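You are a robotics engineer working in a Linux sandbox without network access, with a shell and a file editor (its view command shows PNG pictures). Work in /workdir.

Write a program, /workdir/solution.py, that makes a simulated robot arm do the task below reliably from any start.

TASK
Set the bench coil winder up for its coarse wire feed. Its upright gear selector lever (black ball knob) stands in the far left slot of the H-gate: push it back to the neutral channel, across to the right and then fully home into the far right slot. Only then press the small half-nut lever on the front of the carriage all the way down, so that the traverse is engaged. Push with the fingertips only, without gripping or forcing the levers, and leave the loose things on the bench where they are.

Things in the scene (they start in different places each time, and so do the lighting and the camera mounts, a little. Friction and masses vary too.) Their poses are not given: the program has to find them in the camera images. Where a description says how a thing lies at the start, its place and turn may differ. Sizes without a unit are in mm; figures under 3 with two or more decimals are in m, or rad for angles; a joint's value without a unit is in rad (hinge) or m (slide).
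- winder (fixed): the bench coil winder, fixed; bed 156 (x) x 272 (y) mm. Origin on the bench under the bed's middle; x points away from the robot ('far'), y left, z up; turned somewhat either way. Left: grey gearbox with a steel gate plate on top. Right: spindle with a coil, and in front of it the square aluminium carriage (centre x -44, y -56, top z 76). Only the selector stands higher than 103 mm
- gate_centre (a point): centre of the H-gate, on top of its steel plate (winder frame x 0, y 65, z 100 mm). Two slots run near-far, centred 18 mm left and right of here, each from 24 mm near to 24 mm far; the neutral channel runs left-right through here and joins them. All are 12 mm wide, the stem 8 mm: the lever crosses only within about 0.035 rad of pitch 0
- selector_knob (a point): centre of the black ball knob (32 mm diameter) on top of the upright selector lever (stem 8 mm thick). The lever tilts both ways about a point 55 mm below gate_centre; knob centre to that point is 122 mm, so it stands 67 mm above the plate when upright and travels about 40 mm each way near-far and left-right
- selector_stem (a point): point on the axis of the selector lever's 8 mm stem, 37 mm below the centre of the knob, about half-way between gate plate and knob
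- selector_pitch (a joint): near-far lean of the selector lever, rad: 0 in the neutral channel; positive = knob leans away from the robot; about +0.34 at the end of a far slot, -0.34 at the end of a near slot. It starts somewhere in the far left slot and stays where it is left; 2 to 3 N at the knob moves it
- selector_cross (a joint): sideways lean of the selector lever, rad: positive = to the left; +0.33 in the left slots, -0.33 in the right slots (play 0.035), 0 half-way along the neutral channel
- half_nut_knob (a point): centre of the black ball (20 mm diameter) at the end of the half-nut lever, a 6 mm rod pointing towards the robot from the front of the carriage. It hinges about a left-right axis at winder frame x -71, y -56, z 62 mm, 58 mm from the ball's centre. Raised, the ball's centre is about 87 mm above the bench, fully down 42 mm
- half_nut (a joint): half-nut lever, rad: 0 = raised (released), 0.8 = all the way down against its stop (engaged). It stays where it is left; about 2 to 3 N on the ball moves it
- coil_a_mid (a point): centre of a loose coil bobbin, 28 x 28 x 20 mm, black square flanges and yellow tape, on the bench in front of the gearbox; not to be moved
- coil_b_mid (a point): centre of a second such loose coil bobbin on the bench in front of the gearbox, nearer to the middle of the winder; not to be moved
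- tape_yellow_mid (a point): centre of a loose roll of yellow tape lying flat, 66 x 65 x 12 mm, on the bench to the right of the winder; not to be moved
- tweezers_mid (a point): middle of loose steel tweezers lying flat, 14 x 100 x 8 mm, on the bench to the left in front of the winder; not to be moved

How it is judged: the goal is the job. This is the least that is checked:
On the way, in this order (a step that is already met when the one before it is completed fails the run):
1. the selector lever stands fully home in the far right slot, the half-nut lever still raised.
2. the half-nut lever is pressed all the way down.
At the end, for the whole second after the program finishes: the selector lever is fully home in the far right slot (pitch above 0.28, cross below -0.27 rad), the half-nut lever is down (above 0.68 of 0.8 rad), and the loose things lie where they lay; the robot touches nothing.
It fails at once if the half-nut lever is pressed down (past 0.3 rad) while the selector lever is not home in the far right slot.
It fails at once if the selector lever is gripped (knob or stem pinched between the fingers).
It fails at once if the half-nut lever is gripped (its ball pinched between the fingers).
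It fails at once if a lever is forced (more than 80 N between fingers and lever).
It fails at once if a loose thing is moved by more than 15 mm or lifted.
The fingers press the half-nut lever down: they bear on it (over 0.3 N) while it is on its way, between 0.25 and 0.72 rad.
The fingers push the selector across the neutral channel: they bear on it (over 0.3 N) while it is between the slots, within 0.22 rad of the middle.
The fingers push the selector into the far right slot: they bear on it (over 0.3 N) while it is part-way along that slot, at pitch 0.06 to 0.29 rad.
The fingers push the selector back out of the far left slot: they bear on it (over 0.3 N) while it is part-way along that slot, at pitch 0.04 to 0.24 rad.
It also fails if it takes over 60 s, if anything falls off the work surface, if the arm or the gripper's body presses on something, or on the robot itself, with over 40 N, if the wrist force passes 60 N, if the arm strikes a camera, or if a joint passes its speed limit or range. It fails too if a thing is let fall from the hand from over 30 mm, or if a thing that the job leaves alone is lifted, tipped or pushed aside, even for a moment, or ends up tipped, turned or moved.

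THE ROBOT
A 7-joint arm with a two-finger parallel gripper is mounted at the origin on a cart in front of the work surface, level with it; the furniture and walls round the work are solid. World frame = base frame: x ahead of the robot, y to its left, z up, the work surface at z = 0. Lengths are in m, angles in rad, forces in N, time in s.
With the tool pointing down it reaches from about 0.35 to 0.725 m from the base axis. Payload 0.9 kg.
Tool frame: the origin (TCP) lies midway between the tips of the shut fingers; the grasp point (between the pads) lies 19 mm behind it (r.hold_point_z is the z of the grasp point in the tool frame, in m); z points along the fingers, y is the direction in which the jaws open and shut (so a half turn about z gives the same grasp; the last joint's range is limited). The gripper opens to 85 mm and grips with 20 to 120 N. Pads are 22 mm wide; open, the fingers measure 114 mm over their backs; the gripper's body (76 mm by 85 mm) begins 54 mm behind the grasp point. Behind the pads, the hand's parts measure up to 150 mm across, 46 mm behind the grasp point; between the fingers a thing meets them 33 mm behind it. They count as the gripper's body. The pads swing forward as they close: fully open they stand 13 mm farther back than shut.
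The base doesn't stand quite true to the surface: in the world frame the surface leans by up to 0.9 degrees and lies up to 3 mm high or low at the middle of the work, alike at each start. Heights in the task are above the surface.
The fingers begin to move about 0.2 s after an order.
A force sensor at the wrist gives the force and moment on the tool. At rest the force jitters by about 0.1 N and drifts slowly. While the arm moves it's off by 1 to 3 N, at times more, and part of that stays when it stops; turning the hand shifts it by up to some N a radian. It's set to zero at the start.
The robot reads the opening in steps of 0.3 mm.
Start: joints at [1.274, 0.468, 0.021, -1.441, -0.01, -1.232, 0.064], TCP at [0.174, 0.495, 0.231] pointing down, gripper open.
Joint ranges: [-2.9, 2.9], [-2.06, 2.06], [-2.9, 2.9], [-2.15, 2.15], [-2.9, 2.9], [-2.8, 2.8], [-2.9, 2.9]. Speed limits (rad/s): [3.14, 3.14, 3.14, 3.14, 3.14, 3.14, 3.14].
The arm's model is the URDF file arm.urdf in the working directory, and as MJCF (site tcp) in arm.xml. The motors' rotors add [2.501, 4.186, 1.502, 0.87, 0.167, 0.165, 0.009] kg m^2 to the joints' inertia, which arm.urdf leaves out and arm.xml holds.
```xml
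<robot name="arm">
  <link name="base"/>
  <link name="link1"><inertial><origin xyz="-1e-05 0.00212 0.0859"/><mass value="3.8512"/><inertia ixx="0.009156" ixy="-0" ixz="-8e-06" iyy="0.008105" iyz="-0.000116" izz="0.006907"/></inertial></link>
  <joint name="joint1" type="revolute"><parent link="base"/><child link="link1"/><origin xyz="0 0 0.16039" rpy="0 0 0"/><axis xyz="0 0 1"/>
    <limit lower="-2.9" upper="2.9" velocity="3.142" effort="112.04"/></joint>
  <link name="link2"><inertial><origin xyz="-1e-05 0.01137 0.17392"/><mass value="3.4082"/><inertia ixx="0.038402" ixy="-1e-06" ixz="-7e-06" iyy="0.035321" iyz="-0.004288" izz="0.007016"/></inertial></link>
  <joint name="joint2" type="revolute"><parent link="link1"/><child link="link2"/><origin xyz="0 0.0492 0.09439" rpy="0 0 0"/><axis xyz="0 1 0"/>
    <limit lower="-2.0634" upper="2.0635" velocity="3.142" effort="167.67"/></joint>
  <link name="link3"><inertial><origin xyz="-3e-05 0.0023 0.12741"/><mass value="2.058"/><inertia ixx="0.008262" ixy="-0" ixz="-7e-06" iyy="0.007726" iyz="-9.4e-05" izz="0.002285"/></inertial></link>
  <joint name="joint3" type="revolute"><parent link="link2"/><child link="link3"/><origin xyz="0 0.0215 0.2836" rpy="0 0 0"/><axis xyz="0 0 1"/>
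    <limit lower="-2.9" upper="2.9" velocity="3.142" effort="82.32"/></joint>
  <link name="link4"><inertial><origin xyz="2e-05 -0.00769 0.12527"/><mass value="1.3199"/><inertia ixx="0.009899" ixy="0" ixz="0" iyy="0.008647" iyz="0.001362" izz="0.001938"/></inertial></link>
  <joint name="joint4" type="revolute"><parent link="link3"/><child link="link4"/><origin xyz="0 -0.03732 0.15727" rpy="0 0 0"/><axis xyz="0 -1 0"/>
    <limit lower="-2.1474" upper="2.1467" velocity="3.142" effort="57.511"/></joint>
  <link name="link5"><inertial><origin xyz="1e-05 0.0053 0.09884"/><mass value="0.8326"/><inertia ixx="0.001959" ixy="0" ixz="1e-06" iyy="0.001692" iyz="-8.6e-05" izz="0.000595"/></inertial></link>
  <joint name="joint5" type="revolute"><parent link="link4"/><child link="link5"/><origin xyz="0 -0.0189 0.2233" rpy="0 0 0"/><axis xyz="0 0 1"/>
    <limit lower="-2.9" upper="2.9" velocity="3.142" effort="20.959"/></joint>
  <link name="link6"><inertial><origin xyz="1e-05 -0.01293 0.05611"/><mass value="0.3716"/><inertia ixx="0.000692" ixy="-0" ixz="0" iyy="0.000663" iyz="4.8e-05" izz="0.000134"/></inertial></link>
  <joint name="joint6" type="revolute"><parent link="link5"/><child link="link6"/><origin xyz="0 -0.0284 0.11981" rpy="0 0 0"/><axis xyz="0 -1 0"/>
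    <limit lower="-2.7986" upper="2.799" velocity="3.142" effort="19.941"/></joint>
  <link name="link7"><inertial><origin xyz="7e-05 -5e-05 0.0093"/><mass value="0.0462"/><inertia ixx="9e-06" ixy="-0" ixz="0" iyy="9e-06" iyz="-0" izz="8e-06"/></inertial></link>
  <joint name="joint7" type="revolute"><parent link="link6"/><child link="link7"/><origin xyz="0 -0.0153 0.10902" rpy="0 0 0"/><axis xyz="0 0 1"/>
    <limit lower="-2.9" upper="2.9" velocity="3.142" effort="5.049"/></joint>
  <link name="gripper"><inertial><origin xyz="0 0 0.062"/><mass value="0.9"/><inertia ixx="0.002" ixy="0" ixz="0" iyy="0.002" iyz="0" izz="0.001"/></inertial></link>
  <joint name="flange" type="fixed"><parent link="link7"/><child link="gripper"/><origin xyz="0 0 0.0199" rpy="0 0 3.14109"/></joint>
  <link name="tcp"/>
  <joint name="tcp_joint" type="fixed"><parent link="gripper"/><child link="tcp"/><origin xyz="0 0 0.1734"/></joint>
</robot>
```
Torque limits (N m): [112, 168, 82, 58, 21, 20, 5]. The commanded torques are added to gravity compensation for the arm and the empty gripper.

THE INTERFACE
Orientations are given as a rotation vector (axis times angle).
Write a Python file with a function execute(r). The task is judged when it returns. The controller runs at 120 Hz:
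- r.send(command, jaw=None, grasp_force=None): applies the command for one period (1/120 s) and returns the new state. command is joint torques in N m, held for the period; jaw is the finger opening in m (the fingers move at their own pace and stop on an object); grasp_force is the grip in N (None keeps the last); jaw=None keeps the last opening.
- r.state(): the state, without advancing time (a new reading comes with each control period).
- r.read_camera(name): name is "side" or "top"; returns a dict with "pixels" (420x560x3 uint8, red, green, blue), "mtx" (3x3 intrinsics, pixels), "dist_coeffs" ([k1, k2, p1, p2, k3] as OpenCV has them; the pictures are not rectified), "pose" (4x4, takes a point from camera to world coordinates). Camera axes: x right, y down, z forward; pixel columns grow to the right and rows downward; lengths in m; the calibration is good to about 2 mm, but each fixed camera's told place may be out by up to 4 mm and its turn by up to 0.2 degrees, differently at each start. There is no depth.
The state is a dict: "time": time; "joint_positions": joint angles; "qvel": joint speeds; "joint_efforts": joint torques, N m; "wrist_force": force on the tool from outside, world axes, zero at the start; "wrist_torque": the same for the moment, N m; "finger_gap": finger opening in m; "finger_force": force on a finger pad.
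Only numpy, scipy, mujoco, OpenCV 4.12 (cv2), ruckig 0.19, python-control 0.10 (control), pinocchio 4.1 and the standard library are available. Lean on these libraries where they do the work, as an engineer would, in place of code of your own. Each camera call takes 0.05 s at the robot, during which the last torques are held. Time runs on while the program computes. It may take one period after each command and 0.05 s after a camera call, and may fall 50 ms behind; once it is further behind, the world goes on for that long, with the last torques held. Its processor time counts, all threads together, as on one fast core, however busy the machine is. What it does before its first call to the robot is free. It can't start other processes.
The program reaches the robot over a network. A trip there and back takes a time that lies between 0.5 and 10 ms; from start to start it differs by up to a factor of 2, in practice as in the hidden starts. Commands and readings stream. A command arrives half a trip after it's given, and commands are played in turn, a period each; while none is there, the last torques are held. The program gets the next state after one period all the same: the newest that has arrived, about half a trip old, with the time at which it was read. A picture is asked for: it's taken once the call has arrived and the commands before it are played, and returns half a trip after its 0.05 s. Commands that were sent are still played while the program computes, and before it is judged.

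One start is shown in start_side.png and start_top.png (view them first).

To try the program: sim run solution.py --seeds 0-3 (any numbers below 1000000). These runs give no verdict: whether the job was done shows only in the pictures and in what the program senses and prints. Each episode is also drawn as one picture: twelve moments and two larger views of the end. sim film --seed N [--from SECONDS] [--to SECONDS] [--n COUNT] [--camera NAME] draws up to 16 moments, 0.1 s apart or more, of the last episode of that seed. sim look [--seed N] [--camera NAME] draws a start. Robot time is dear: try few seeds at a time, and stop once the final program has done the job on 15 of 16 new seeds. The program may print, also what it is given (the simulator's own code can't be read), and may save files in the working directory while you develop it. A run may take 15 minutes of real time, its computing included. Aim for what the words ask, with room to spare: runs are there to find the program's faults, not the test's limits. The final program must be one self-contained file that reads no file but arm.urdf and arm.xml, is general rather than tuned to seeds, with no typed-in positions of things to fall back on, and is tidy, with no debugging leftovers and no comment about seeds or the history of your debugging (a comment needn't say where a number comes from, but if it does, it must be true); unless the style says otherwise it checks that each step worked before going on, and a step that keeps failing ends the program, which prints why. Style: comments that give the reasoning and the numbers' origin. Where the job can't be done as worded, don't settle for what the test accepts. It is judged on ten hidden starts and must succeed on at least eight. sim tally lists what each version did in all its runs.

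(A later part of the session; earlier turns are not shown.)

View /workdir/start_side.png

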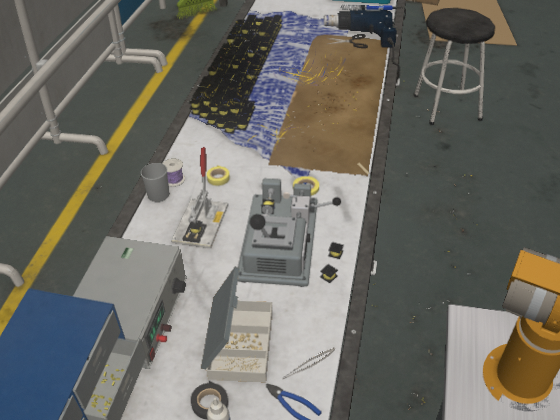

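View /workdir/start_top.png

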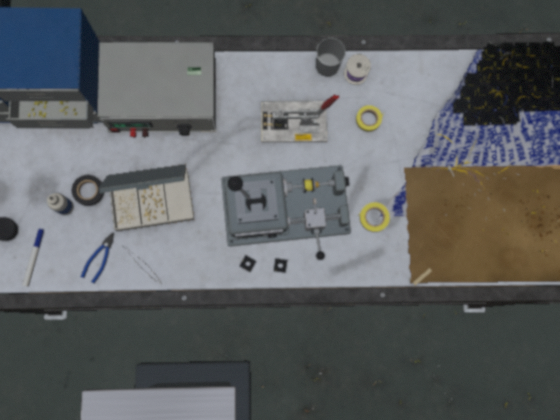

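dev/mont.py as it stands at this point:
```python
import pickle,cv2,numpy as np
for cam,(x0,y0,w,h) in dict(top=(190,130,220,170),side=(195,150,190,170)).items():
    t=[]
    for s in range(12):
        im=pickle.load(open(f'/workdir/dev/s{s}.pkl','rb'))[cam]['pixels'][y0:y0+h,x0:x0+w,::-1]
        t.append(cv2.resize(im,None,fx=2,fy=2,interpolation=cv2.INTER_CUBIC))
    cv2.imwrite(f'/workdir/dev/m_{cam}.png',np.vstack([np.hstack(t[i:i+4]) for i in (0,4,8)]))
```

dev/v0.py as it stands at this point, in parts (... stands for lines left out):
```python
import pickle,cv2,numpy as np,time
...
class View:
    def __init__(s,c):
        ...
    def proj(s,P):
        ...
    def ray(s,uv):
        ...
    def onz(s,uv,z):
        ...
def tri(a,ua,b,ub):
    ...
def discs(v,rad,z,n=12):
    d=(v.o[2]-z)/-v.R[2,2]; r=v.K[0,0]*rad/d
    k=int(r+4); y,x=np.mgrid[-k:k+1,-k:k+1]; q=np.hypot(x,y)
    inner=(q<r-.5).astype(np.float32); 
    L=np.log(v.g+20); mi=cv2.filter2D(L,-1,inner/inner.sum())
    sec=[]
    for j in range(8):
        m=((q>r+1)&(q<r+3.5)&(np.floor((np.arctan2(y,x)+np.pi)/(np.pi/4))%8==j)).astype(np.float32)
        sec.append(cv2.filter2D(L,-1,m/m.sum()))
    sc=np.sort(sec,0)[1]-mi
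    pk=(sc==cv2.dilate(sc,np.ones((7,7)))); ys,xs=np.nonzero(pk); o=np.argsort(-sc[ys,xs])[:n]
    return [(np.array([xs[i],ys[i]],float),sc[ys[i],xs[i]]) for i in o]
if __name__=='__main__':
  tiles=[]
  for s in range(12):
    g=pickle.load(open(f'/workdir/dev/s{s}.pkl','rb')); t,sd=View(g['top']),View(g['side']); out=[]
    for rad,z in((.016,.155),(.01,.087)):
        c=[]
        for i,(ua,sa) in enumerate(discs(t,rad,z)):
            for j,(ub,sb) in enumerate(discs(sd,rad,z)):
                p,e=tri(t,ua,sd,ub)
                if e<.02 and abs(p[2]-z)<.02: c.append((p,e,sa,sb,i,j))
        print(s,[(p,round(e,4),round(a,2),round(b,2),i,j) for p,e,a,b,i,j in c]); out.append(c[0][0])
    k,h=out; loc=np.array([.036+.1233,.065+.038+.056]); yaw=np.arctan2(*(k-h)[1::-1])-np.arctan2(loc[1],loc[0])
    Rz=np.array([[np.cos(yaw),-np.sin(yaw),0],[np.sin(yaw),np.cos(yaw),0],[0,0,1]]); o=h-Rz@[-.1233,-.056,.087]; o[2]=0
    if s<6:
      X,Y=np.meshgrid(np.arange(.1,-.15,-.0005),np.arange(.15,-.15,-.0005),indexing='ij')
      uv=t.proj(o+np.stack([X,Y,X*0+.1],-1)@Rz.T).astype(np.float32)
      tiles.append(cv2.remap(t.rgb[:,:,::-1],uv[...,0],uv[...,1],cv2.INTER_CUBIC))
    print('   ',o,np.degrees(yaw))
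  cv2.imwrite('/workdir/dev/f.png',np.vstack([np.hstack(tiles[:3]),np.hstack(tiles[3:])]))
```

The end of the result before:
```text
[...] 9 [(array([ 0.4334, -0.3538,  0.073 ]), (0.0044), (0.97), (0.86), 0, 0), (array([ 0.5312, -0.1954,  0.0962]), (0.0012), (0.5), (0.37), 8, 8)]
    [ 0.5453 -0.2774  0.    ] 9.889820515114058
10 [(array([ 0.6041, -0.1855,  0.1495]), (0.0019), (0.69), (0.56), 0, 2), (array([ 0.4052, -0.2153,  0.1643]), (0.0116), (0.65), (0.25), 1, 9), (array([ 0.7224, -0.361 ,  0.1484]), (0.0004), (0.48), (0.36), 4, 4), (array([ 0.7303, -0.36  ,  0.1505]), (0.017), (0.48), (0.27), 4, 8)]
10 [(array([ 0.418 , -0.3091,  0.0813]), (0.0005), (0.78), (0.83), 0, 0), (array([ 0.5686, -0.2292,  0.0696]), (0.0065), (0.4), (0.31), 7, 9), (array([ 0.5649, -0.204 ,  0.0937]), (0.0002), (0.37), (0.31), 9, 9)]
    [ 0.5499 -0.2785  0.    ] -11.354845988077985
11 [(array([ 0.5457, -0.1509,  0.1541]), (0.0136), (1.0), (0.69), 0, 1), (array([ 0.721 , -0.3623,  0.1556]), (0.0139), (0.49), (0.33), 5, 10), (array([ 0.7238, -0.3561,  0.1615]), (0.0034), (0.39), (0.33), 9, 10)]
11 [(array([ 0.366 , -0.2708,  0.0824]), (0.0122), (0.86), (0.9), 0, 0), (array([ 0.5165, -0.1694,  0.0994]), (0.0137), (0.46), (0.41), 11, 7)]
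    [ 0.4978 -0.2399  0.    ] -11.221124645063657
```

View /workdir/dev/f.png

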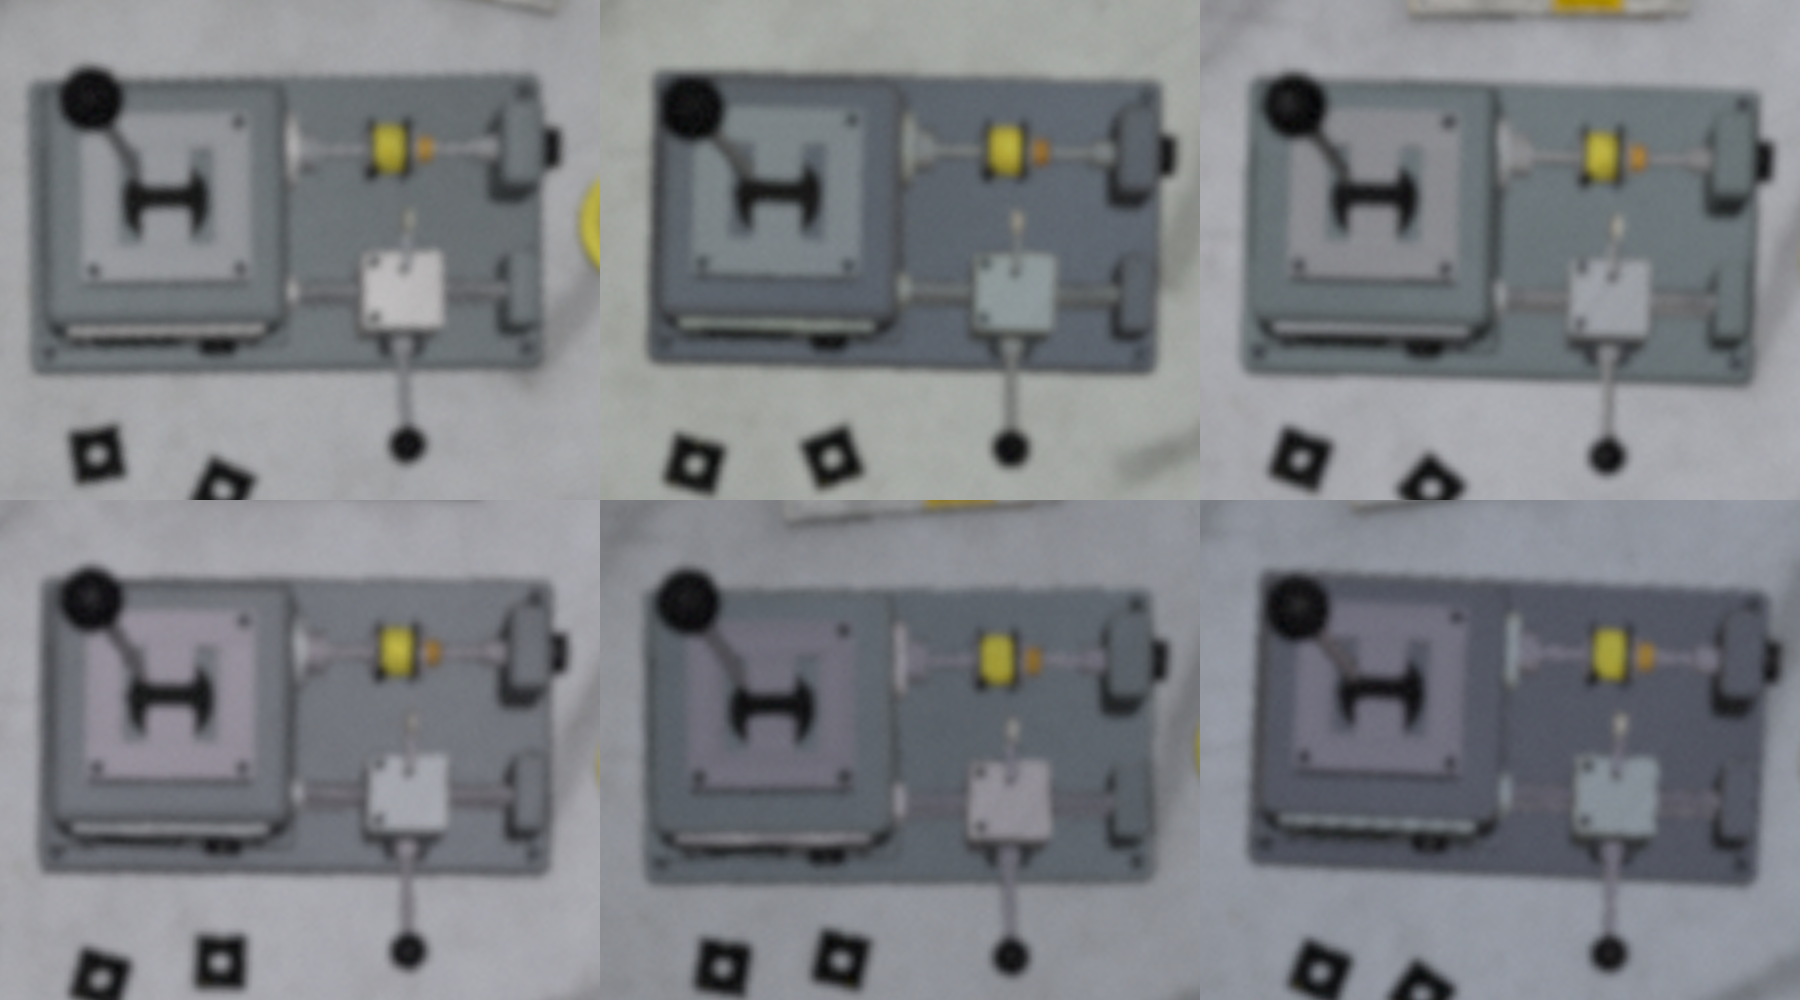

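```bash
cd /workdir; cat > solution.py <<'E'
"""Set the coil winder up for its coarse feed: selector to the far right slot, then half-nut down.

The fingers stay shut throughout, so nothing can be gripped. The selector's knob is pushed with
the flat back of one fingertip, the half-nut's ball with the end of one.

A camera may be several mm out as a whole, which is more than the neutral channel allows (4 mm
either way at the knob), but it is good at distances within one picture. So the selector's lean is
read from the top picture relative to the gate, the knob itself is found by touch, and after every
push the hand moves aside and a new picture decides what to do next.
"""
from collections import deque
from itertools import product

import cv2
import mujoco
import numpy as np
from ruckig import ControlInterface, InputParameter, OutputParameter, Result, Ruckig
from scipy.ndimage import map_coordinates
from scipy.optimize import least_squares

cv2.setNumThreads(1)  # processor time counts over all threads

DT = 1 / 120
X, Y, Z = np.eye(3)

# The winder in its own frame, from the task's description (m, rad).
GATE = np.array([0.0, 0.065, 0.100])
PIVOT = GATE - 0.055 * Z
LEVER, KNOB_RADIUS = 0.122, 0.016
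SLOT_PITCH, SLOT_CROSS = 0.34, 0.33
SLOT_OFFSET, SLOT_WIDTH = 0.018, 0.012
HINGE = np.array([-0.071, -0.056, 0.062])
NUT_LEVER, NUT_RADIUS, NUT_TRAVEL = 0.058, 0.010, 0.8
NUT_RISE = np.arcsin((0.087 - HINGE[2]) / NUT_LEVER)  # slope of the raised rod

# The gate plate's looks, measured in rectified top pictures.
SCREW_OFFSET, SCREW_RADIUS = 0.0365, 0.0025
GATE_DARK_RADIUS = 0.0225  # the slots look black only this far from the centre

# The shut fingers, measured in a close side picture: the back of each is flat from 10 to 38 mm
# above the tip, and each pad is 7 mm thick.
FINGER_BACK = 0.0135  # from the tool's axis
PUSH_HEIGHT = 0.019   # knob centre above the tip: on the flat, the knob's top clear of the knuckle
PAD_MIDDLE = 0.003    # from the tool's axis

TRAVEL_HEIGHT = 0.225  # fingertips 40 mm above the upright knob, the winder's highest part
STAND_OFF = 0.015      # gap left for the cameras' error when the hand comes down beside a ball
TOUCH_FORCE = 1.2      # under the 2 N that moves a lever, over the sensor's wobble at a creep
STOP_FORCE = 8.0       # well over the 3 N that moves a lever, a tenth of what forces it
BUMP_FORCE = 12.0      # over the sensor's error while the hand comes down
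CREEP, PUSH_SPEED = 0.015, 0.025  # m/s

# Margins for the decisions taken from the pictures (rad).
NEUTRAL_PITCH = 0.018  # half of what the channel allows
HOME_PITCH, HOME_CROSS = 0.30, -0.285  # the goal is 0.28 and -0.27
NUT_DOWN = 0.72  # the goal is 0.68


class Failure(Exception):
    """A step could not be done; the message says why."""


def turn(yaw):
    return cv2.Rodrigues(yaw * Z)[0]


def knob_at(x, y):
    """Knob centre (winder frame) when it stands x and y off the upright."""
    return PIVOT + [x, y, np.sqrt(LEVER**2 - x**2 - y**2)]


def knob_leaning(pitch, cross):
    direction = np.array([np.tan(pitch), np.tan(cross), 1.0])
    return PIVOT + LEVER * direction / np.linalg.norm(direction)


def lean_of(knob):
    """Pitch and cross of the selector: the inverse of knob_leaning."""
    x, y, z = knob - PIVOT
    return np.arctan2(x, z), np.arctan2(y, z)


def nut_at(angle):
    """Centre of the half-nut's ball (winder frame)."""
    slope = NUT_RISE - angle
    return HINGE + NUT_LEVER * np.array([-np.cos(slope), 0.0, np.sin(slope)])


# ------------------------------------------------------------------------------------ pictures

class View:
    """One picture with its camera's geometry."""

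    def __init__(self, shot):
        self.grey = cv2.cvtColor(shot["pixels"], cv2.COLOR_RGB2GRAY).astype(np.float32)
        self.mtx = np.array(shot["mtx"], float)
        self.dist = np.array(shot["dist_coeffs"], float)
        pose = np.array(shot["pose"], float)
        self.axes, self.eye = pose[:3, :3], pose[:3, 3]

    def project(self, points):
        local = (np.reshape(points, (-1, 3)) - self.eye) @ self.axes
        pixels = cv2.projectPoints(local, np.zeros(3), np.zeros(3), self.mtx, self.dist)[0]
        return pixels.reshape(np.shape(points)[:-1] + (2,))

    def ray(self, pixel):
        flat = cv2.undistortPoints(np.reshape(pixel, (1, 1, 2)), self.mtx, self.dist)
        direction = self.axes @ np.append(flat, 1.0)
        return direction / np.linalg.norm(direction)

    def at_height(self, pixel, z):
        ray = self.ray(pixel)
        return self.eye + ray * (z - self.eye[2]) / ray[2]

    def pixels_per_metre(self, point):
        return self.mtx[0, 0] / ((point - self.eye) @ self.axes[:, 2])

    def sample(self, pixels):
        return map_coordinates(self.grey, [pixels[..., 1], pixels[..., 0]], order=1, mode="nearest")

    def dark_discs(self, radius, count, around=None, reach=None):
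        """The best dark discs of this radius (px) as (contrast, pixel), best first.

        Contrast is a log ratio, so the lighting drops out. It is taken against the second darkest
        of eight sectors round the disc: a ball may have its rod on one side, but no more.
        """
        corner, grey = np.zeros(2, int), self.grey
        if around is not None:
            corner = np.maximum(around - reach, 0).astype(int)
            grey = grey[corner[1]:int(around[1] + reach), corner[0]:int(around[0] + reach)]
        level = np.log(grey + 20)  # the offset keeps the noise in black parts from counting
        size = int(radius) + 4
        v, u = np.mgrid[-size:size + 1, -size:size + 1]
        distance = np.hypot(u, v)
        sector = np.floor(np.arctan2(v, u) / (np.pi / 4)) % 8
        ring = (distance > radius + 1) & (distance < radius + 3.5)

        def mean_over(mask):
            return cv2.filter2D(level, -1, mask.astype(np.float32) / mask.sum())

        outside = np.sort([mean_over(ring & (sector == k)) for k in range(8)], axis=0)[1]
        contrast = outside - mean_over(distance < radius - 0.5)
        v, u = np.nonzero(contrast == cv2.dilate(contrast, np.ones((7, 7))))
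        return [(contrast[v[i], u[i]], corner + np.array([u[i], v[i]], float))
                for i in np.argsort(-contrast[v, u])[:count]]

    def disc_centre(self, pixel, radius):
        """Centre of a dark disc to a fraction of a pixel: a robust circle through its edge."""
        angles = np.linspace(0, 2 * np.pi, 32, endpoint=False)
        spokes = np.c_[np.cos(angles), np.sin(angles)]
        steps = radius + np.linspace(-2.5, 2.5, 21)
        for _ in range(3):
            profiles = self.sample(pixel + spokes[:, None] * steps[:, None])
            rise = np.diff(profiles, axis=1)
            weight = np.maximum(rise - 0.5 * rise.max(axis=1, keepdims=True), 1e-6)
            edge = weight @ (steps[1:] + steps[:-1]) / 2 / weight.sum(axis=1)
            fit = least_squares(lambda c: spokes @ c[:2] + c[2] - edge, [0.0, 0.0, radius],
                                loss="cauchy", f_scale=0.25, max_nfev=10)
            pixel = pixel + fit.x[:2]
        return pixel

    def ball_near(self, point, radius, reach, name):
        """Pixel of the black ball that lies within about `reach` (m) of a world point."""
        scale = self.pixels_per_metre(point)
        (contrast, pixel), = self.dark_discs(radius * scale, 1, self.project(point),
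                                             (reach + radius) * scale + 4)
        if contrast < 0.25:  # a ball in haze still gives twice this
            raise Failure(f"the {name} is not to be seen where it should be")
        return self.disc_centre(pixel, radius * scale)


def locate(views, pixels, height):
    """The point closest to both cameras' rays and to its known height, and the worst miss.

    The three are about equally uncertain (some mm each), so they weigh the same.
    """
    rows, values = [Z], [height]
    for view, pixel in zip(views, pixels):
        ray = view.ray(pixel)
        across = np.eye(3) - np.outer(ray, ray)
        rows.extend(across)
        values.extend(across @ view.eye)
    point = np.linalg.lstsq(rows, values, rcond=None)[0]
    return point, np.abs(np.array(rows) @ point - values).max()


def ball_candidates(views, radius, height):
    """Dark discs that both cameras see at one place at this height: (contrast, point, pixels)."""
    top, side = views
    scale = top.pixels_per_metre(top.at_height(top.mtx[:2, 2], height))
    found = []
    for contrast, pixel in top.dark_discs(radius * scale, 10):
        guess = top.at_height(pixel, height)
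        side_scale = side.pixels_per_metre(guess)
        expected = side.project(guess)
        reach = (0.025 + radius) * side_scale  # 25 mm covers both cameras' errors
        if np.any(expected < 0) or np.any(expected >= side.grey.shape[::-1]):
            continue
        for side_contrast, side_pixel in side.dark_discs(radius * side_scale, 2, expected, reach):
            pixels = [top.disc_centre(pixel, radius * scale),
                      side.disc_centre(side_pixel, radius * side_scale)]
            point, miss = locate(views, pixels, height)
            if miss < 0.015:
                found.append((contrast + side_contrast, point, pixels))
    return found


def heading(vector):
    return np.arctan2(vector[1], vector[0])


def match_gate(top, guess, yaw):
    """The gate's centre near a guess, and the quality (0 to 1) of the match.

    The picture is rectified to the plate's plane and compared with a drawing of the plate's black
    parts. The far left quarter, which the lever covers at the start, is left out.
    """
    cell, half, search = 0.001, 42, 14  # the plate's half width and the search's, in cells
    x, y = np.mgrid[-half - search:half + search + 1, -half - search:half + search + 1] * cell
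    plate = top.sample(top.project(guess + np.stack([x, y, 0 * x], axis=-1) @ turn(yaw).T))

    fine = 4  # drawn finer than the cells, so that the edges fall where they should
    x, y = np.mgrid[-half * fine:half * fine + 1, -half * fine:half * fine + 1] * cell / fine
    slots = np.abs(np.abs(y) - SLOT_OFFSET) < SLOT_WIDTH / 2
    channel = np.abs(x) < SLOT_WIDTH / 2
    screws = np.hypot(np.abs(x) - SCREW_OFFSET, np.abs(y) - SCREW_OFFSET) < SCREW_RADIUS
    black = (slots | channel) & (np.hypot(x, y) < GATE_DARK_RADIUS) | screws
    # The top camera's blur is about one of its pixels, 2 mm.
    drawing = cv2.GaussianBlur(1 - black.astype(np.float32), (0, 0), 0.002 / cell * fine)
    visible = ~((x > 0.005) & (y > 0.008))
    match = cv2.matchTemplate(plate, drawing[::fine, ::fine].copy(), cv2.TM_CCOEFF_NORMED,
                              mask=visible[::fine, ::fine].astype(np.float32))

    i, j = np.add(np.unravel_index(match[1:-1, 1:-1].argmax(), np.subtract(match.shape, 2)), 1)
    peak = [k + 0.5 * (a - c) / (a - 2 * b + c)  # vertex of the parabola through the best three
            for k, (a, b, c) in ((i, match[i - 1:i + 2, j]), (j, match[i, j - 1:j + 2]))]
    return guess + turn(yaw) @ np.append(np.subtract(peak, search) * cell, 0.0), match[i, j]


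class Winder:
    """Where the winder stands, as the top camera sees it and as the arm finds it."""

    def __init__(self, top, side):
        views = (top, side)
        knob_model, nut_model = knob_leaning(0.8 * SLOT_PITCH, SLOT_CROSS), nut_at(0.0)
        span_model = knob_model - nut_model

        # The two balls, as a pair the right distance apart, tell the winder from other dark things.
        pairs = []
        for knob, nut in product(ball_candidates(views, KNOB_RADIUS, knob_model[2]),
                                 ball_candidates(views, NUT_RADIUS, nut_model[2])):
            span = knob[1] - nut[1]
            yaw = heading(span) - heading(span_model)
            if abs(np.linalg.norm(span) - np.linalg.norm(span_model)) < 0.025 and abs(yaw) < 0.8:
                pairs.append((knob[0] + nut[0], yaw, nut[1], nut[2]))
        if not pairs:
            raise Failure("the winder's two ball knobs were not found")
        _, yaw, nut_point, nut_pixels = max(pairs, key=lambda pair: pair[0])

        # The gate and the half-nut's ball, 173 mm apart, then fix its place and turn.
        nut_seen = top.at_height(nut_pixels[0], nut_model[2])
        gate = nut_seen + turn(yaw) @ (GATE - nut_model)
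        for _ in range(3):
            gate, quality = match_gate(top, gate, yaw)
            yaw = heading(gate - nut_seen) - heading(GATE - nut_model)
        misfit = np.linalg.norm(gate - nut_seen) - np.linalg.norm(GATE - nut_model)
        if quality < 0.6 or abs(misfit) > 0.005:
            raise Failure("the H-gate was not found beside the knobs")
        self.dbg = (quality, misfit)

        self.yaw, self.axes = yaw, turn(yaw)
        self.origin = gate - self.axes @ GATE
        # What must be added to the top camera's places to give the arm's. Touches improve it.
        self.shift = nut_point - nut_seen
        self.side_shift = nut_pixels[1] - side.project(self.seen(nut_model))

    def seen(self, point):
        """A winder-frame point in the world as the top camera has it."""
        return self.origin + self.axes @ point

    def world(self, point):
        """A winder-frame point in the world as the arm has it."""
        return self.seen(point) + self.shift

    def read_knob(self, top):
        """Knob centre (winder frame): where its ray meets the sphere it moves on."""
        pixel = top.ball_near(self.seen(knob_at(0.0, 0.0)), KNOB_RADIUS, 0.05, "selector's knob")
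        ray, eye = top.ray(pixel), top.eye - self.seen(PIVOT)
        along = -ray @ eye
        depth = along - np.sqrt(LEVER**2 - eye @ eye + along**2)
        return PIVOT + (eye + depth * ray) @ self.axes

    def read_nut(self, side):
        """The half-nut lever's angle, from the side: from above its ball hardly seems to move."""
        pixel = side.ball_near(self.seen(nut_at(NUT_TRAVEL / 2)), NUT_RADIUS, 0.03, "half-nut's ball")
        angles = np.linspace(-0.2, NUT_TRAVEL + 0.2, 121)
        arc = side.project([self.seen(nut_at(angle)) for angle in angles]) + self.side_shift
        return angles[np.linalg.norm(arc - pixel, axis=1).argmin()]


# ----------------------------------------------------------------------------------------- arm

class Arm:
    """Computed-torque control of the arm, with the hand shut and pointing down."""

    BANDWIDTH = 22.0  # rad/s: leaves phase margin with 20 ms of network and sampling delay
    # About 80 % of the torques (N m) that the joints were measured to need at a steady speed.
    FRICTION = np.array([3.0, 5.8, 2.3, 1.9, 0.8, 0.6, 0.22])
    IK_JOINTS = [0, 1, 3, 4, 5, 6]  # the third joint stays put, which keeps the elbow up

    def __init__(self, robot):
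        self.model = mujoco.MjModel.from_xml_path("arm.xml")
        self.model.opt.gravity[:] = 0  # the robot compensates gravity itself
        self.data = mujoco.MjData(self.model)
        self.robot = robot
        self.state = robot.state()
        self.q = np.array(self.state["joint_positions"])  # the reference, as is qd
        self.qd = np.zeros(7)
        self.integral = np.zeros(7)
        self.forces = deque([np.zeros(3)], maxlen=4)
        self.force_zero = np.zeros(3)

    def pose(self, q):
        self.data.qpos[:] = q
        mujoco.mj_kinematics(self.model, self.data)
        site = self.data.site("tcp")
        return site.xpos.copy(), site.xmat.reshape(3, 3).copy()

    def tip(self):
        """The measured position of the fingertips."""
        return self.pose(self.state["joint_positions"])[0]

    def solve(self, tip, yaw, rounds):
        """Joint angles near the present ones for a tip position, the jaws' axis heading `yaw`."""
        wanted = turn(yaw) @ np.c_[Y, X, -Z]
        q, jacobian = self.q.copy(), np.zeros((6, 7))
        for _ in range(rounds):
            position, axes = self.pose(q)
            mujoco.mj_comPos(self.model, self.data)
            mujoco.mj_jacSite(self.model, self.data, jacobian[:3], jacobian[3:],
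                              self.model.site("tcp").id)
            error = np.append(tip - position, cv2.Rodrigues(wanted @ axes.T)[0])
            change = np.linalg.solve(jacobian[:, self.IK_JOINTS], error)
            q[self.IK_JOINTS] += change / max(1.0, np.abs(change).max() / 0.3)
        if np.linalg.norm(self.pose(q)[0] - tip) > 0.001 or np.any(
                np.abs(q) > self.model.jnt_range[:, 1] - 0.03):
            raise Failure(f"the arm cannot reach {np.round(tip, 3)}")
        return q

    def step(self, q):
        """Move the reference on to q over one control period."""
        qd = (q - self.q) / DT
        error = self.q - self.state["joint_positions"]
        self.integral += error * DT
        w = self.BANDWIDTH
        self.data.qpos[:] = self.state["joint_positions"]
        self.data.qvel[:] = qd
        self.data.qacc[:] = ((qd - self.qd) / DT + 1.6 * w * (self.qd - self.state["qvel"])
                             + w**2 * error + 0.15 * w**3 * self.integral)
        mujoco.mj_inverse(self.model, self.data)
        torque = self.data.qfrc_inverse + self.FRICTION * np.tanh(qd / 0.005)
        self.q, self.qd = q, qd
        self.state = self.robot.send(torque, jaw=0.0, grasp_force=40.0)
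        self.forces.append(np.array(self.state["wrist_force"]))

    def hold(self, seconds):
        for _ in range(round(seconds / DT)):
            self.step(self.q)

    def tare(self):
        """Zero the force at rest: every move leaves the sensor with a new offset."""
        self.hold(0.15)
        self.force_zero = np.mean(self.forces, axis=0)

    def resistance(self, direction):
        """The force against a motion in this direction."""
        return (self.force_zero - np.mean(self.forces, axis=0)) @ direction

    def follow(self, joints_at, start, end, speed, acceleration, until=None):
        """Run a path's parameter from start to end, or brake as soon as `until()` holds.

        Returns the parameter reached and where the tip was when `until()` held (None if never).
        """
        generator, wish, now = Ruckig(1, DT), InputParameter(1), OutputParameter(1)
        wish.current_position, wish.target_position = [start], [end]
        wish.max_velocity, wish.max_acceleration = [speed], [acceleration]
        wish.max_jerk = [12 * acceleration]
        met, result = None, Result.Working
        while result == Result.Working:
            if met is None and until is not None and until():
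                met = self.tip()
                wish.control_interface = ControlInterface.Velocity
                wish.max_acceleration, wish.max_jerk = [3 * acceleration], [100 * acceleration]
            result = generator.update(wish, now)
            now.pass_to_input(wish)
            self.step(joints_at(now.new_position[0]))
        return now.new_position[0], met

    def swing(self, q):
        """Move in joint space, the fastest joint at half its speed limit."""
        start, way = self.q, q - self.q
        length = max(np.abs(way).max(), 1e-6)
        self.follow(lambda s: start + way * s / length, 0.0, length, 1.6, 5.0)

    def travel(self, tip, yaw):
        """Swing to the travel height above a point. The hand must be at that height already."""
        self.swing(self.solve(np.append(tip[:2], TRAVEL_HEIGHT), yaw, 30))

    def slide(self, tip_at, start, end, speed, acceleration=0.25, until=None):
        """Like follow, for a path of the tip, without turning the hand."""
        yaw = heading(self.pose(self.q)[1][:, 1])
        return self.follow(lambda s: self.solve(tip_at(s), yaw, 2), start, end, speed,
                           acceleration, until)

    def move_by(self, way, speed, until=None):
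        start, length = self.pose(self.q)[0], max(np.linalg.norm(way), 1e-6)
        return self.slide(lambda s: start + way * s / length, 0.0, length, speed, 0.8, until)[1]

    def rise(self):
        self.move_by((TRAVEL_HEIGHT - self.pose(self.q)[0][2]) * Z, 0.2)

    def come_down(self, tip, yaw):
        """Bring the fingertips down to a point from above, and zero the force there."""
        self.travel(tip, yaw)
        self.tare()
        if self.move_by(tip - self.pose(self.q)[0], 0.12,
                        lambda: self.resistance(-Z) > BUMP_FORCE) is not None:
            raise Failure("the hand met something on its way down")
        self.tare()

    def look(self, camera):
        """A picture, taken at rest because the torques are frozen meanwhile."""
        self.hold(0.15)
        return View(self.robot.read_camera(camera))


# ----------------------------------------------------------------------------------------- job

def push_selector(arm, winder, knob, goal, direction, to_stop):
    """Push the knob towards `goal` along a winder axis, there exactly or on until it meets a stop."""
    forward = winder.axes @ direction
    length = (goal - knob) @ direction
    sideways = goal - knob - length * direction

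    def tip_at(s):
        """The fingertips when they have pushed the knob by s; they follow its arc up and down."""
        moved = np.clip(s, 0.0, length)
        x, y, _ = knob - PIVOT + moved * direction + moved / length * sideways
        behind = KNOB_RADIUS + FINGER_BACK + moved - s
        return winder.world(knob_at(x, y)) - behind * forward - PUSH_HEIGHT * Z

    # Either finger's back will do, so the hand takes the turn that suits the last joint's range.
    arm.come_down(tip_at(-STAND_OFF), winder.yaw - (np.pi / 2 if direction[1] else 0.0))

    # Creep up to the knob on a level line. Where it is felt corrects the cameras along this axis.
    expected = tip_at(0.0)
    reached, touch = arm.slide(lambda s: expected + s * forward, -STAND_OFF, STAND_OFF, CREEP,
                               until=lambda: arm.resistance(forward) > TOUCH_FORCE)
    if touch is not None:
        error = (touch - expected) @ forward
        winder.shift += error * forward
        print('touch', round(error*1e3,1), round(reached*1e3,1))
        here, start = arm.pose(arm.q)[0], reached - error
        end = max(length + (0.008 if to_stop else 0.0), start)  # 8 mm covers the slot's play
        e, met = arm.slide(lambda s: here + tip_at(s) - tip_at(start), start, end, PUSH_SPEED,
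                  until=lambda: arm.resistance(forward) > STOP_FORCE)
        print('pushed', round(e*1e3,1), 'of', round(length*1e3,1), met is not None)
    arm.move_by(-0.008 * forward, 0.08)  # off the knob, so that rising does not drag it
    arm.rise()


def set_selector(arm, winder, knob):
    """Push and look in turn until the selector is home. Three pushes do it if none goes amiss."""
    for pushes in range(8):
        pitch, cross = lean_of(knob)
        print(f"{arm.state['time']:4.1f} s: selector at pitch {pitch:+.3f}, cross {cross:+.3f}")
        if pitch > HOME_PITCH and cross < HOME_CROSS:
            return
        if pushes == 7 or arm.state["time"] > 44:  # later than that, the job would not fit in 60 s
            break
        if cross < HOME_CROSS:
            push_selector(arm, winder, knob, knob_leaning(SLOT_PITCH, -SLOT_CROSS), X, True)
        elif abs(pitch) > NEUTRAL_PITCH and cross > 0.22:  # still in the left slots
            push_selector(arm, winder, knob, knob_leaning(0.0, cross), -np.sign(pitch) * X, False)
        else:
            push_selector(arm, winder, knob, knob_leaning(0.0, -SLOT_CROSS), -Y, True)
        # 200 mm to the left of the gate the arm is out of the top camera's way.
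        arm.travel(winder.world(GATE) + 0.2 * Y, heading(arm.pose(arm.q)[1][:, 1]))
        knob = winder.read_knob(arm.look("top"))
    raise Failure("the selector would not go home, so the half-nut is left raised")


def press_half_nut(arm, winder):
    """Press the ball down with the end of one pad until the lever meets its stop."""
    # The ball swings 6 mm near-far on its way, which the pad's 22 mm width takes up. Keeping to
    # the ball's nearest place holds the pad clear of the rod when that slopes up behind it.
    raised, down = nut_at(0.0), nut_at(NUT_TRAVEL)
    above = np.array([HINGE[0] - NUT_LEVER + 0.001, HINGE[1] + PAD_MIDDLE,
                      raised[2] + NUT_RADIUS + STAND_OFF])
    arm.come_down(winder.world(above), winder.yaw - np.pi / 2)
    stroke = raised[2] - down[2] + 2 * STAND_OFF
    m = arm.move_by(-stroke * Z, PUSH_SPEED, lambda: arm.resistance(-Z) > STOP_FORCE)
    print('nut stop', m, winder.world(down))
    arm.rise()


def set_half_nut(arm, winder, parked):
    """Press the half-nut down, then check both levers from the parked pose, clear of both views."""
    for _ in range(2):
        press_half_nut(arm, winder)
        arm.swing(parked)
        angle = winder.read_nut(arm.look("side"))
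        pitch, cross = lean_of(winder.read_knob(arm.look("top")))
        print(f"{arm.state['time']:4.1f} s: half-nut at {angle:.2f}, "
              f"selector at pitch {pitch:+.3f}, cross {cross:+.3f}")
        if not (pitch > HOME_PITCH and cross < HOME_CROSS):
            raise Failure("the selector has left its home")
        if angle > NUT_DOWN:
            return
        if arm.state["time"] > 49:  # no time for another press
            break
    raise Failure("the half-nut would not go all the way down")


def execute(r):
    arm = Arm(r)
    parked = arm.q.copy()
    try:
        top, side = arm.look("top"), arm.look("side")
        winder = Winder(top, side)
        set_selector(arm, winder, winder.read_knob(top))
        set_half_nut(arm, winder, parked)
        print("done: the selector is home and the half-nut is down")
    except Failure as failure:
        print(f"stopped: {failure}")
        arm.rise()
    arm.hold(0.2)
E
cat > dev/v1.py <<'E'
import sys,pickle,time; sys.path.insert(0,'/workdir')
from solution import *
np.set_printoptions(precision=1,suppress=True,linewidth=200)
for s in range(12):
    g=pickle.load(open(f'/workdir/dev/s{s}.pkl','rb')); t,sd=View(g['top']),View(g['side'])
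    t0=time.time(); w=Winder(t,sd); t1=time.time(); k=w.read_knob(t); t2=time.time()
    # independent checks: screws, and bed near edge for yaw
    sc=[]
    for a,b in ((1,-1),(-1,-1),(-1,1)):
        x,y=np.mgrid[-4:4.01:.25,-4:4.01:.25]*1e-3
        P=w.origin+(GATE+np.stack([x+a*.0365,y+b*.0365,0*x],-1))@w.axes.T
        I=t.sample(t.project(P)); wt=np.maximum((I.min()+np.median(I))/2-I,0); sc.append([(wt*x).sum()/wt.sum()*1e3,(wt*y).sum()/wt.sum()*1e3])
    ys=np.r_[np.arange(-.12,-.075,.004),np.arange(-.035,.12,.004)]; xs=np.arange(-.088,-.07,.00025); e=[]
    for y in ys:
        I=t.sample(t.project(w.origin+np.c_[xs,xs*0+y,xs*0+.003]@w.axes.T)); d=-np.diff(I); d=np.maximum(d-.5*d.max(),0); e.append(d@xs[1:]/d.sum())
    pf=np.polyfit(ys,e,1)
    print(s,'%.2f %.3f'%(t1-t0,t2-t1),w.origin*1e3,'%.1f'%np.degrees(w.yaw),'q %.2f mis %.1f'%(w.dbg[0],w.dbg[1]*1e3),'shift',w.shift*1e3,'lean %.3f %.3f'%lean_of(k),'nut %.2f'%w.read_nut(sd),np.ravel(sc),'bed %.2f deg %.1f'%(np.degrees(pf[0]),pf[1]*1e3))
E
python3 dev/v1.py
```

```text
0 2.07 0.045 [ 542.4 -252.2   -0. ] 13.1 q 0.96 mis 0.4 shift [-2.2  2.  -2.4] lean 0.323 0.326 nut 0.00 [ 1.  -0.4  0.1 -0.5 -0.1 -0.1] bed -0.14 deg -76.6
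1 2.12 0.045 [ 519.7 -250.3   -0. ] -3.2 q 0.95 mis 0.5 shift [ 0.8 -0.7  0.8] lean 0.255 0.361 nut 0.00 [ 0.6  0.3  0.  -0.1 -1.2  0.3] bed -0.39 deg -75.8
2 2.11 0.044 [ 568.  -266.5   -0. ] -2.1 q 0.96 mis 1.9 shift [ 1.7  3.4 -3.8] lean 0.244 0.331 nut 0.00 [ 1.2  0.5 -0.  -0.4 -0.9 -0. ] bed -0.72 deg -75.2
3 2.11 0.045 [ 553.6 -274.9   -0. ] 0.9 q 0.96 mis 1.8 shift [-0.   0.9 -1. ] lean 0.294 0.334 nut 0.00 [ 1.3  0.3 -0.1 -0.1 -1.2 -0.2] bed -0.65 deg -75.8
4 2.06 0.044 [ 557.1 -268.    -0. ] -5.1 q 0.97 mis 0.7 shift [2.6 0.1 0. ] lean 0.328 0.341 nut 0.00 [ 0.8  0.6  0.3 -0.5 -0.8 -0.4] bed -0.55 deg -75.6
5 2.19 0.045 [ 552.6 -285.1   -0. ] -11.0 q 0.95 mis 1.6 shift [ 0.5  1.6 -1.8] lean 0.204 0.350 nut 0.00 [ 1.3  0.6  0.8 -0.4 -0.3  0.1] bed -0.77 deg -74.8
6 2.19 0.044 [ 529.5 -277.2   -0. ] 5.9 q 0.95 mis -0.1 shift [ 0.1  0.5 -0.5] lean 0.325 0.344 nut 0.00 [ 0.7 -0.2  0.1  0.2 -0.5 -0.1] bed -0.03 deg -76.5
7 2.06 0.045 [ 542.4 -240.7   -0. ] -2.0 q 0.97 mis 0.6 shift [ 0.5  1.9 -2.1] lean 0.175 0.323 nut 0.00 [ 0.9  0.5  0.6  0.2 -0.2 -0.2] bed -0.42 deg -75.6
8 2.16 0.046 [ 546.6 -269.9   -0. ] 0.1 q 0.93 mis 0.8 shift [-0.   0.3 -0.4] lean 0.196 0.361 nut 0.00 [ 1.   0.1  0.1 -0.3 -0.8  0.2] bed -0.31 deg -75.9
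9 2.10 0.045 [ 546.8 -275.3   -0. ] 9.2 q 0.95 mis 2.0 shift [-0.7  2.6 -3. ] lean 0.298 0.327 nut 0.00 [ 1.   0.1  0.2 -0.8 -0.5 -0.3] bed -0.75 deg -75.6
10 2.24 0.044 [ 549.  -278.8   -0. ] -11.7 q 0.95 mis 0.1 shift [ 0.2  1.5 -1.8] lean 0.311 0.319 nut 0.00 [ 0.7  0.2  0.4 -0.2 -0.4  0.2] bed -0.31 deg -75.7
11 2.19 0.045 [ 491.7 -247.1   -0. ] -15.2 q 0.94 mis 0.4 shift [ 6.4  1.  -1. ] lean 0.184 0.353 nut 0.00 [ 0.9  0.3  0.5  0.3 -0.2  0.2] bed -0.44 deg -75.7
```

```bash
cd /workdir; python3 - <<'E'
s=open('solution.py').read()
s=s.replace('''            pixels = [top.disc_centre(pixel, radius * scale),
                      side.disc_centre(side_pixel, radius * side_scale)]
            point, miss''','''            pixels = [pixel, side_pixel]
            point, miss''')
a=s.index("        # The gate and the half-nut's ball, 173"); b=s.index("        self.dbg")
s=s[:a]+'''        nut_pixels = [view.disc_centre(pixel, NUT_RADIUS * view.pixels_per_metre(nut_point))
                      for view, pixel in zip(views, nut_pixels)]

        # The gate and the half-nut's ball, 173 mm apart, then fix its place and turn. The ball
        # stands farther out if its lever is not quite raised; that distance tells by how much.
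        nuts = [(top.at_height(nut_pixels[0], nut[2]), nut)
                for nut in map(nut_at, np.linspace(0.0, 0.25, 26))]
        gate = nuts[0][0] + turn(yaw) @ (GATE - nut_model)
        for _ in range(3):
            gate, quality = match_gate(top, gate, yaw)
            misfits = [abs(np.linalg.norm((gate - seen)[:2]) - np.linalg.norm((GATE - nut)[:2]))
                       for seen, nut in nuts]
            nut_seen, nut_model = nuts[np.argmin(misfits)]
            yaw = heading(gate - nut_seen) - heading(GATE - nut_model)
        if quality < 0.6 or min(misfits) > 0.005:
            raise Failure("the H-gate was not found beside the knobs")
'''+s[b:]
s=s.replace("(quality, misfit)","(quality, min(misfits))")
s=s.replace("self.shift = nut_point - nut_seen","self.shift = locate(views, nut_pixels, nut_model[2])[0] - nut_seen")
open('solution.py','w').write(s)
E
python3 dev/v1.py
cat > dev/mk.sh <<'E'
(cat /workdir/solution.py; cat <<'F'

import pickle
_step=Arm.step; LOG=[]
def step(self,q):
    LOG.append(np.r_[self.state['time'],self.pose(self.q)[0],self.tip(),self.state['wrist_force']-self.force_zero,self.state['finger_gap'],self.state['finger_force']]); _step(self,q)
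Arm.step=step
_ex=execute
def execute(r):
    try: _ex(r)
    finally:
        import os
        n=len([f for f in os.listdir('/workdir/dev') if f.startswith('log')]); tag='%06x'%(hash(np.array(LOG).tobytes())&0xffffff)
        np.save('/workdir/dev/log_%s.npy'%tag,np.array(LOG)); print(tag)
F
) > /workdir/dev/logged.py
E
sh dev/mk.sh; sim run dev/logged.py --seeds 0
```

```text
0 1.61 0.045 [ 542.6 -252.1   -0. ] 13.2 q 0.96 mis 0.1 shift [-2.2  1.7 -2.1] lean 0.324 0.325 nut 0.02 [ 0.9 -0.5 -0.  -0.4  0.  -0. ] bed 0.03 deg -76.8
1 1.46 0.045 [ 520.  -250.3   -0. ] -2.9 q 0.95 mis 0.0 shift [ 0.7 -1.1  1.2] lean 0.257 0.360 nut 0.03 [ 0.5  0.2 -0.1  0.1 -1.1  0.4] bed -0.16 deg -76.0
2 1.44 0.044 [ 568.9 -266.4   -0. ] -1.4 q 0.96 mis 0.0 shift [ 1.5  2.2 -2.4] lean 0.248 0.327 nut 0.10 [ 0.7 -0.  -0.5  0.1 -0.3  0.4] bed 0.07 deg -76.1
3 1.46 0.044 [ 554.5 -274.9   -0. ] 1.7 q 0.96 mis 0.0 shift [-0.2 -0.4  0.5] lean 0.299 0.329 nut 0.11 [ 0.7 -0.3 -0.5  0.3 -0.6  0.2] bed 0.19 deg -76.8
4 1.44 0.049 [ 557.4 -268.    -0. ] -4.7 q 0.97 mis 0.0 shift [ 2.5 -0.4  0.6] lean 0.330 0.339 nut 0.04 [ 0.6  0.3  0.1 -0.3 -0.6 -0.2] bed -0.23 deg -76.0
5 1.52 0.048 [ 553.3 -285.2   -0. ] -10.4 q 0.95 mis 0.0 shift [ 0.3  0.6 -0.7] lean 0.208 0.347 nut 0.08 [ 0.9  0.2  0.4 -0.1  0.1  0.5] bed -0.15 deg -75.5
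6 1.53 0.052 [ 529.5 -277.2   -0. ] 5.9 q 0.95 mis 0.1 shift [ 0.1  0.5 -0.5] lean 0.325 0.344 nut 0.00 [ 0.7 -0.2  0.1  0.2 -0.5 -0.1] bed -0.03 deg -76.5
7 1.49 0.050 [ 542.6 -240.7   -0. ] -1.8 q 0.97 mis 0.0 shift [ 0.5  1.6 -1.7] lean 0.177 0.322 nut 0.03 [ 0.8  0.4  0.4  0.3 -0.  -0.1] bed -0.19 deg -75.8
8 1.55 0.045 [ 546.9 -269.8   -0. ] 0.4 q 0.93 mis 0.0 shift [-0.1 -0.2  0.2] lean 0.198 0.359 nut 0.04 [ 0.8 -0.1 -0.1 -0.2 -0.6  0.4] bed 0.02 deg -76.2
9 1.44 0.044 [ 548. -275.   -0.] 10.2 q 0.95 mis 0.0 shift [-1.   1.1 -1.3] lean 0.304 0.321 nut 0.13 [ 0.4 -0.6 -0.5 -0.2  0.2  0.3] bed 0.32 deg -76.8
10 1.46 0.045 [ 549.  -278.8   -0. ] -11.7 q 0.95 mis 0.0 shift [ 0.2  1.5 -1.8] lean 0.311 0.319 nut 0.00 [ 0.7  0.2  0.4 -0.2 -0.4  0.2] bed -0.31 deg -75.7
11 1.49 0.045 [ 491.8 -247.1   -0. ] -15.0 q 0.94 mis 0.1 shift [ 6.4  0.8 -0.8] lean 0.185 0.352 nut 0.02 [ 0.8  0.2  0.4  0.4 -0.1  0.3] bed -0.30 deg -75.9
seed 0: ran (35.72 s, 0.9 s of it while the program computed)
  peaks (forces smoothed over 0.04 s; joint_speed as a share of its limit): {'wrist_N': 15.24, 'joint_speed': 0.51}
  printed:
     0.3 s: selector at pitch +0.325, cross +0.324
    touch 1.4 2.2
    pushed 37.1 of 37.1 False
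     8.9 s: selector at pitch +0.000, cross +0.327
    touch 1.8 2.8
    pushed 84.3 of 78.8 True
    18.1 s: selector at pitch -0.001, cross -0.358
    touch 0.4 1.1
    pushed 44.4 of 38.8 True
    26.1 s: selector at pitch +0.358, cross -0.357
    nut stop [ 0.42832318 -0.33450169  0.0515725 ] [ 0.43083703 -0.33584569  0.03983839]
    34.2 s: half-nut at 0.79, selector at pitch +0.359, cross -0.357
    done: the selector is home and the half-nut is down
    a6e520
seed 0 drawn, picture: /workdir/pics/film_16_0.png
1 run
```

View /workdir/pics/film_16_0.png

```bash
cd /workdir; cat > dev/pl.py <<'E'
import sys,numpy as np,cv2
rows=[]
for tag in sys.argv[1:]:
    L=np.load(f'/workdir/dev/log_{tag}.npy'); W=1800
    for D,sc,grid in ((L[:,7:10],10,2),((L[:,1:4]-L[:,4:7])*1e3,50,1)):
        H=340 if sc==10 else 240; im=np.full((H,W,3),255,np.uint8)
        for g in range(-20,21,grid): cv2.line(im,(0,H//2-g*sc),(W,H//2-g*sc),(225,)*3)
        for t in range(0,45,2): cv2.putText(im,str(t),(int(t*W/40),12),0,.4,(0,0,0))
        for k,c in enumerate(((0,0,255),(0,160,0),(255,0,0))):
            cv2.polylines(im,[np.c_[L[:,0]*W/40,H/2-D[:,k]*sc].astype(np.int32)],False,c)
        rows.append(im)
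    print(tag,'gap',L[200:,10].max(),'ff',L[200:,11].min(),L[200:,11].max())
cv2.imwrite('/workdir/dev/f.png',np.vstack(rows))
E
python3 dev/pl.py a6e520
```

View /workdir/dev/f.png

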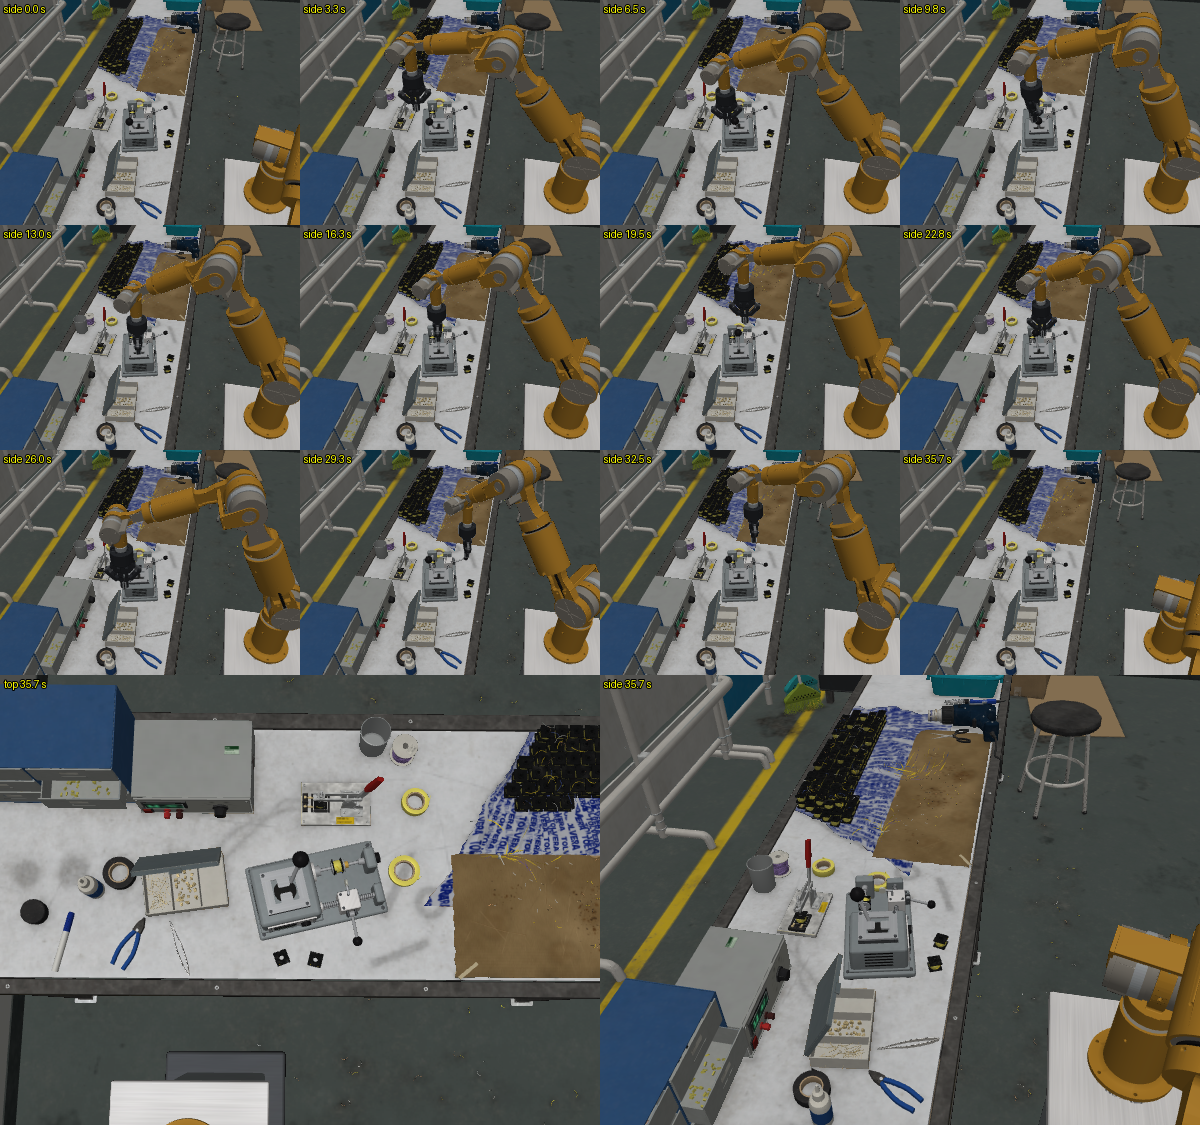

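```text
a6e520 gap 0.0 ff 0.0 8.891690075397491
```

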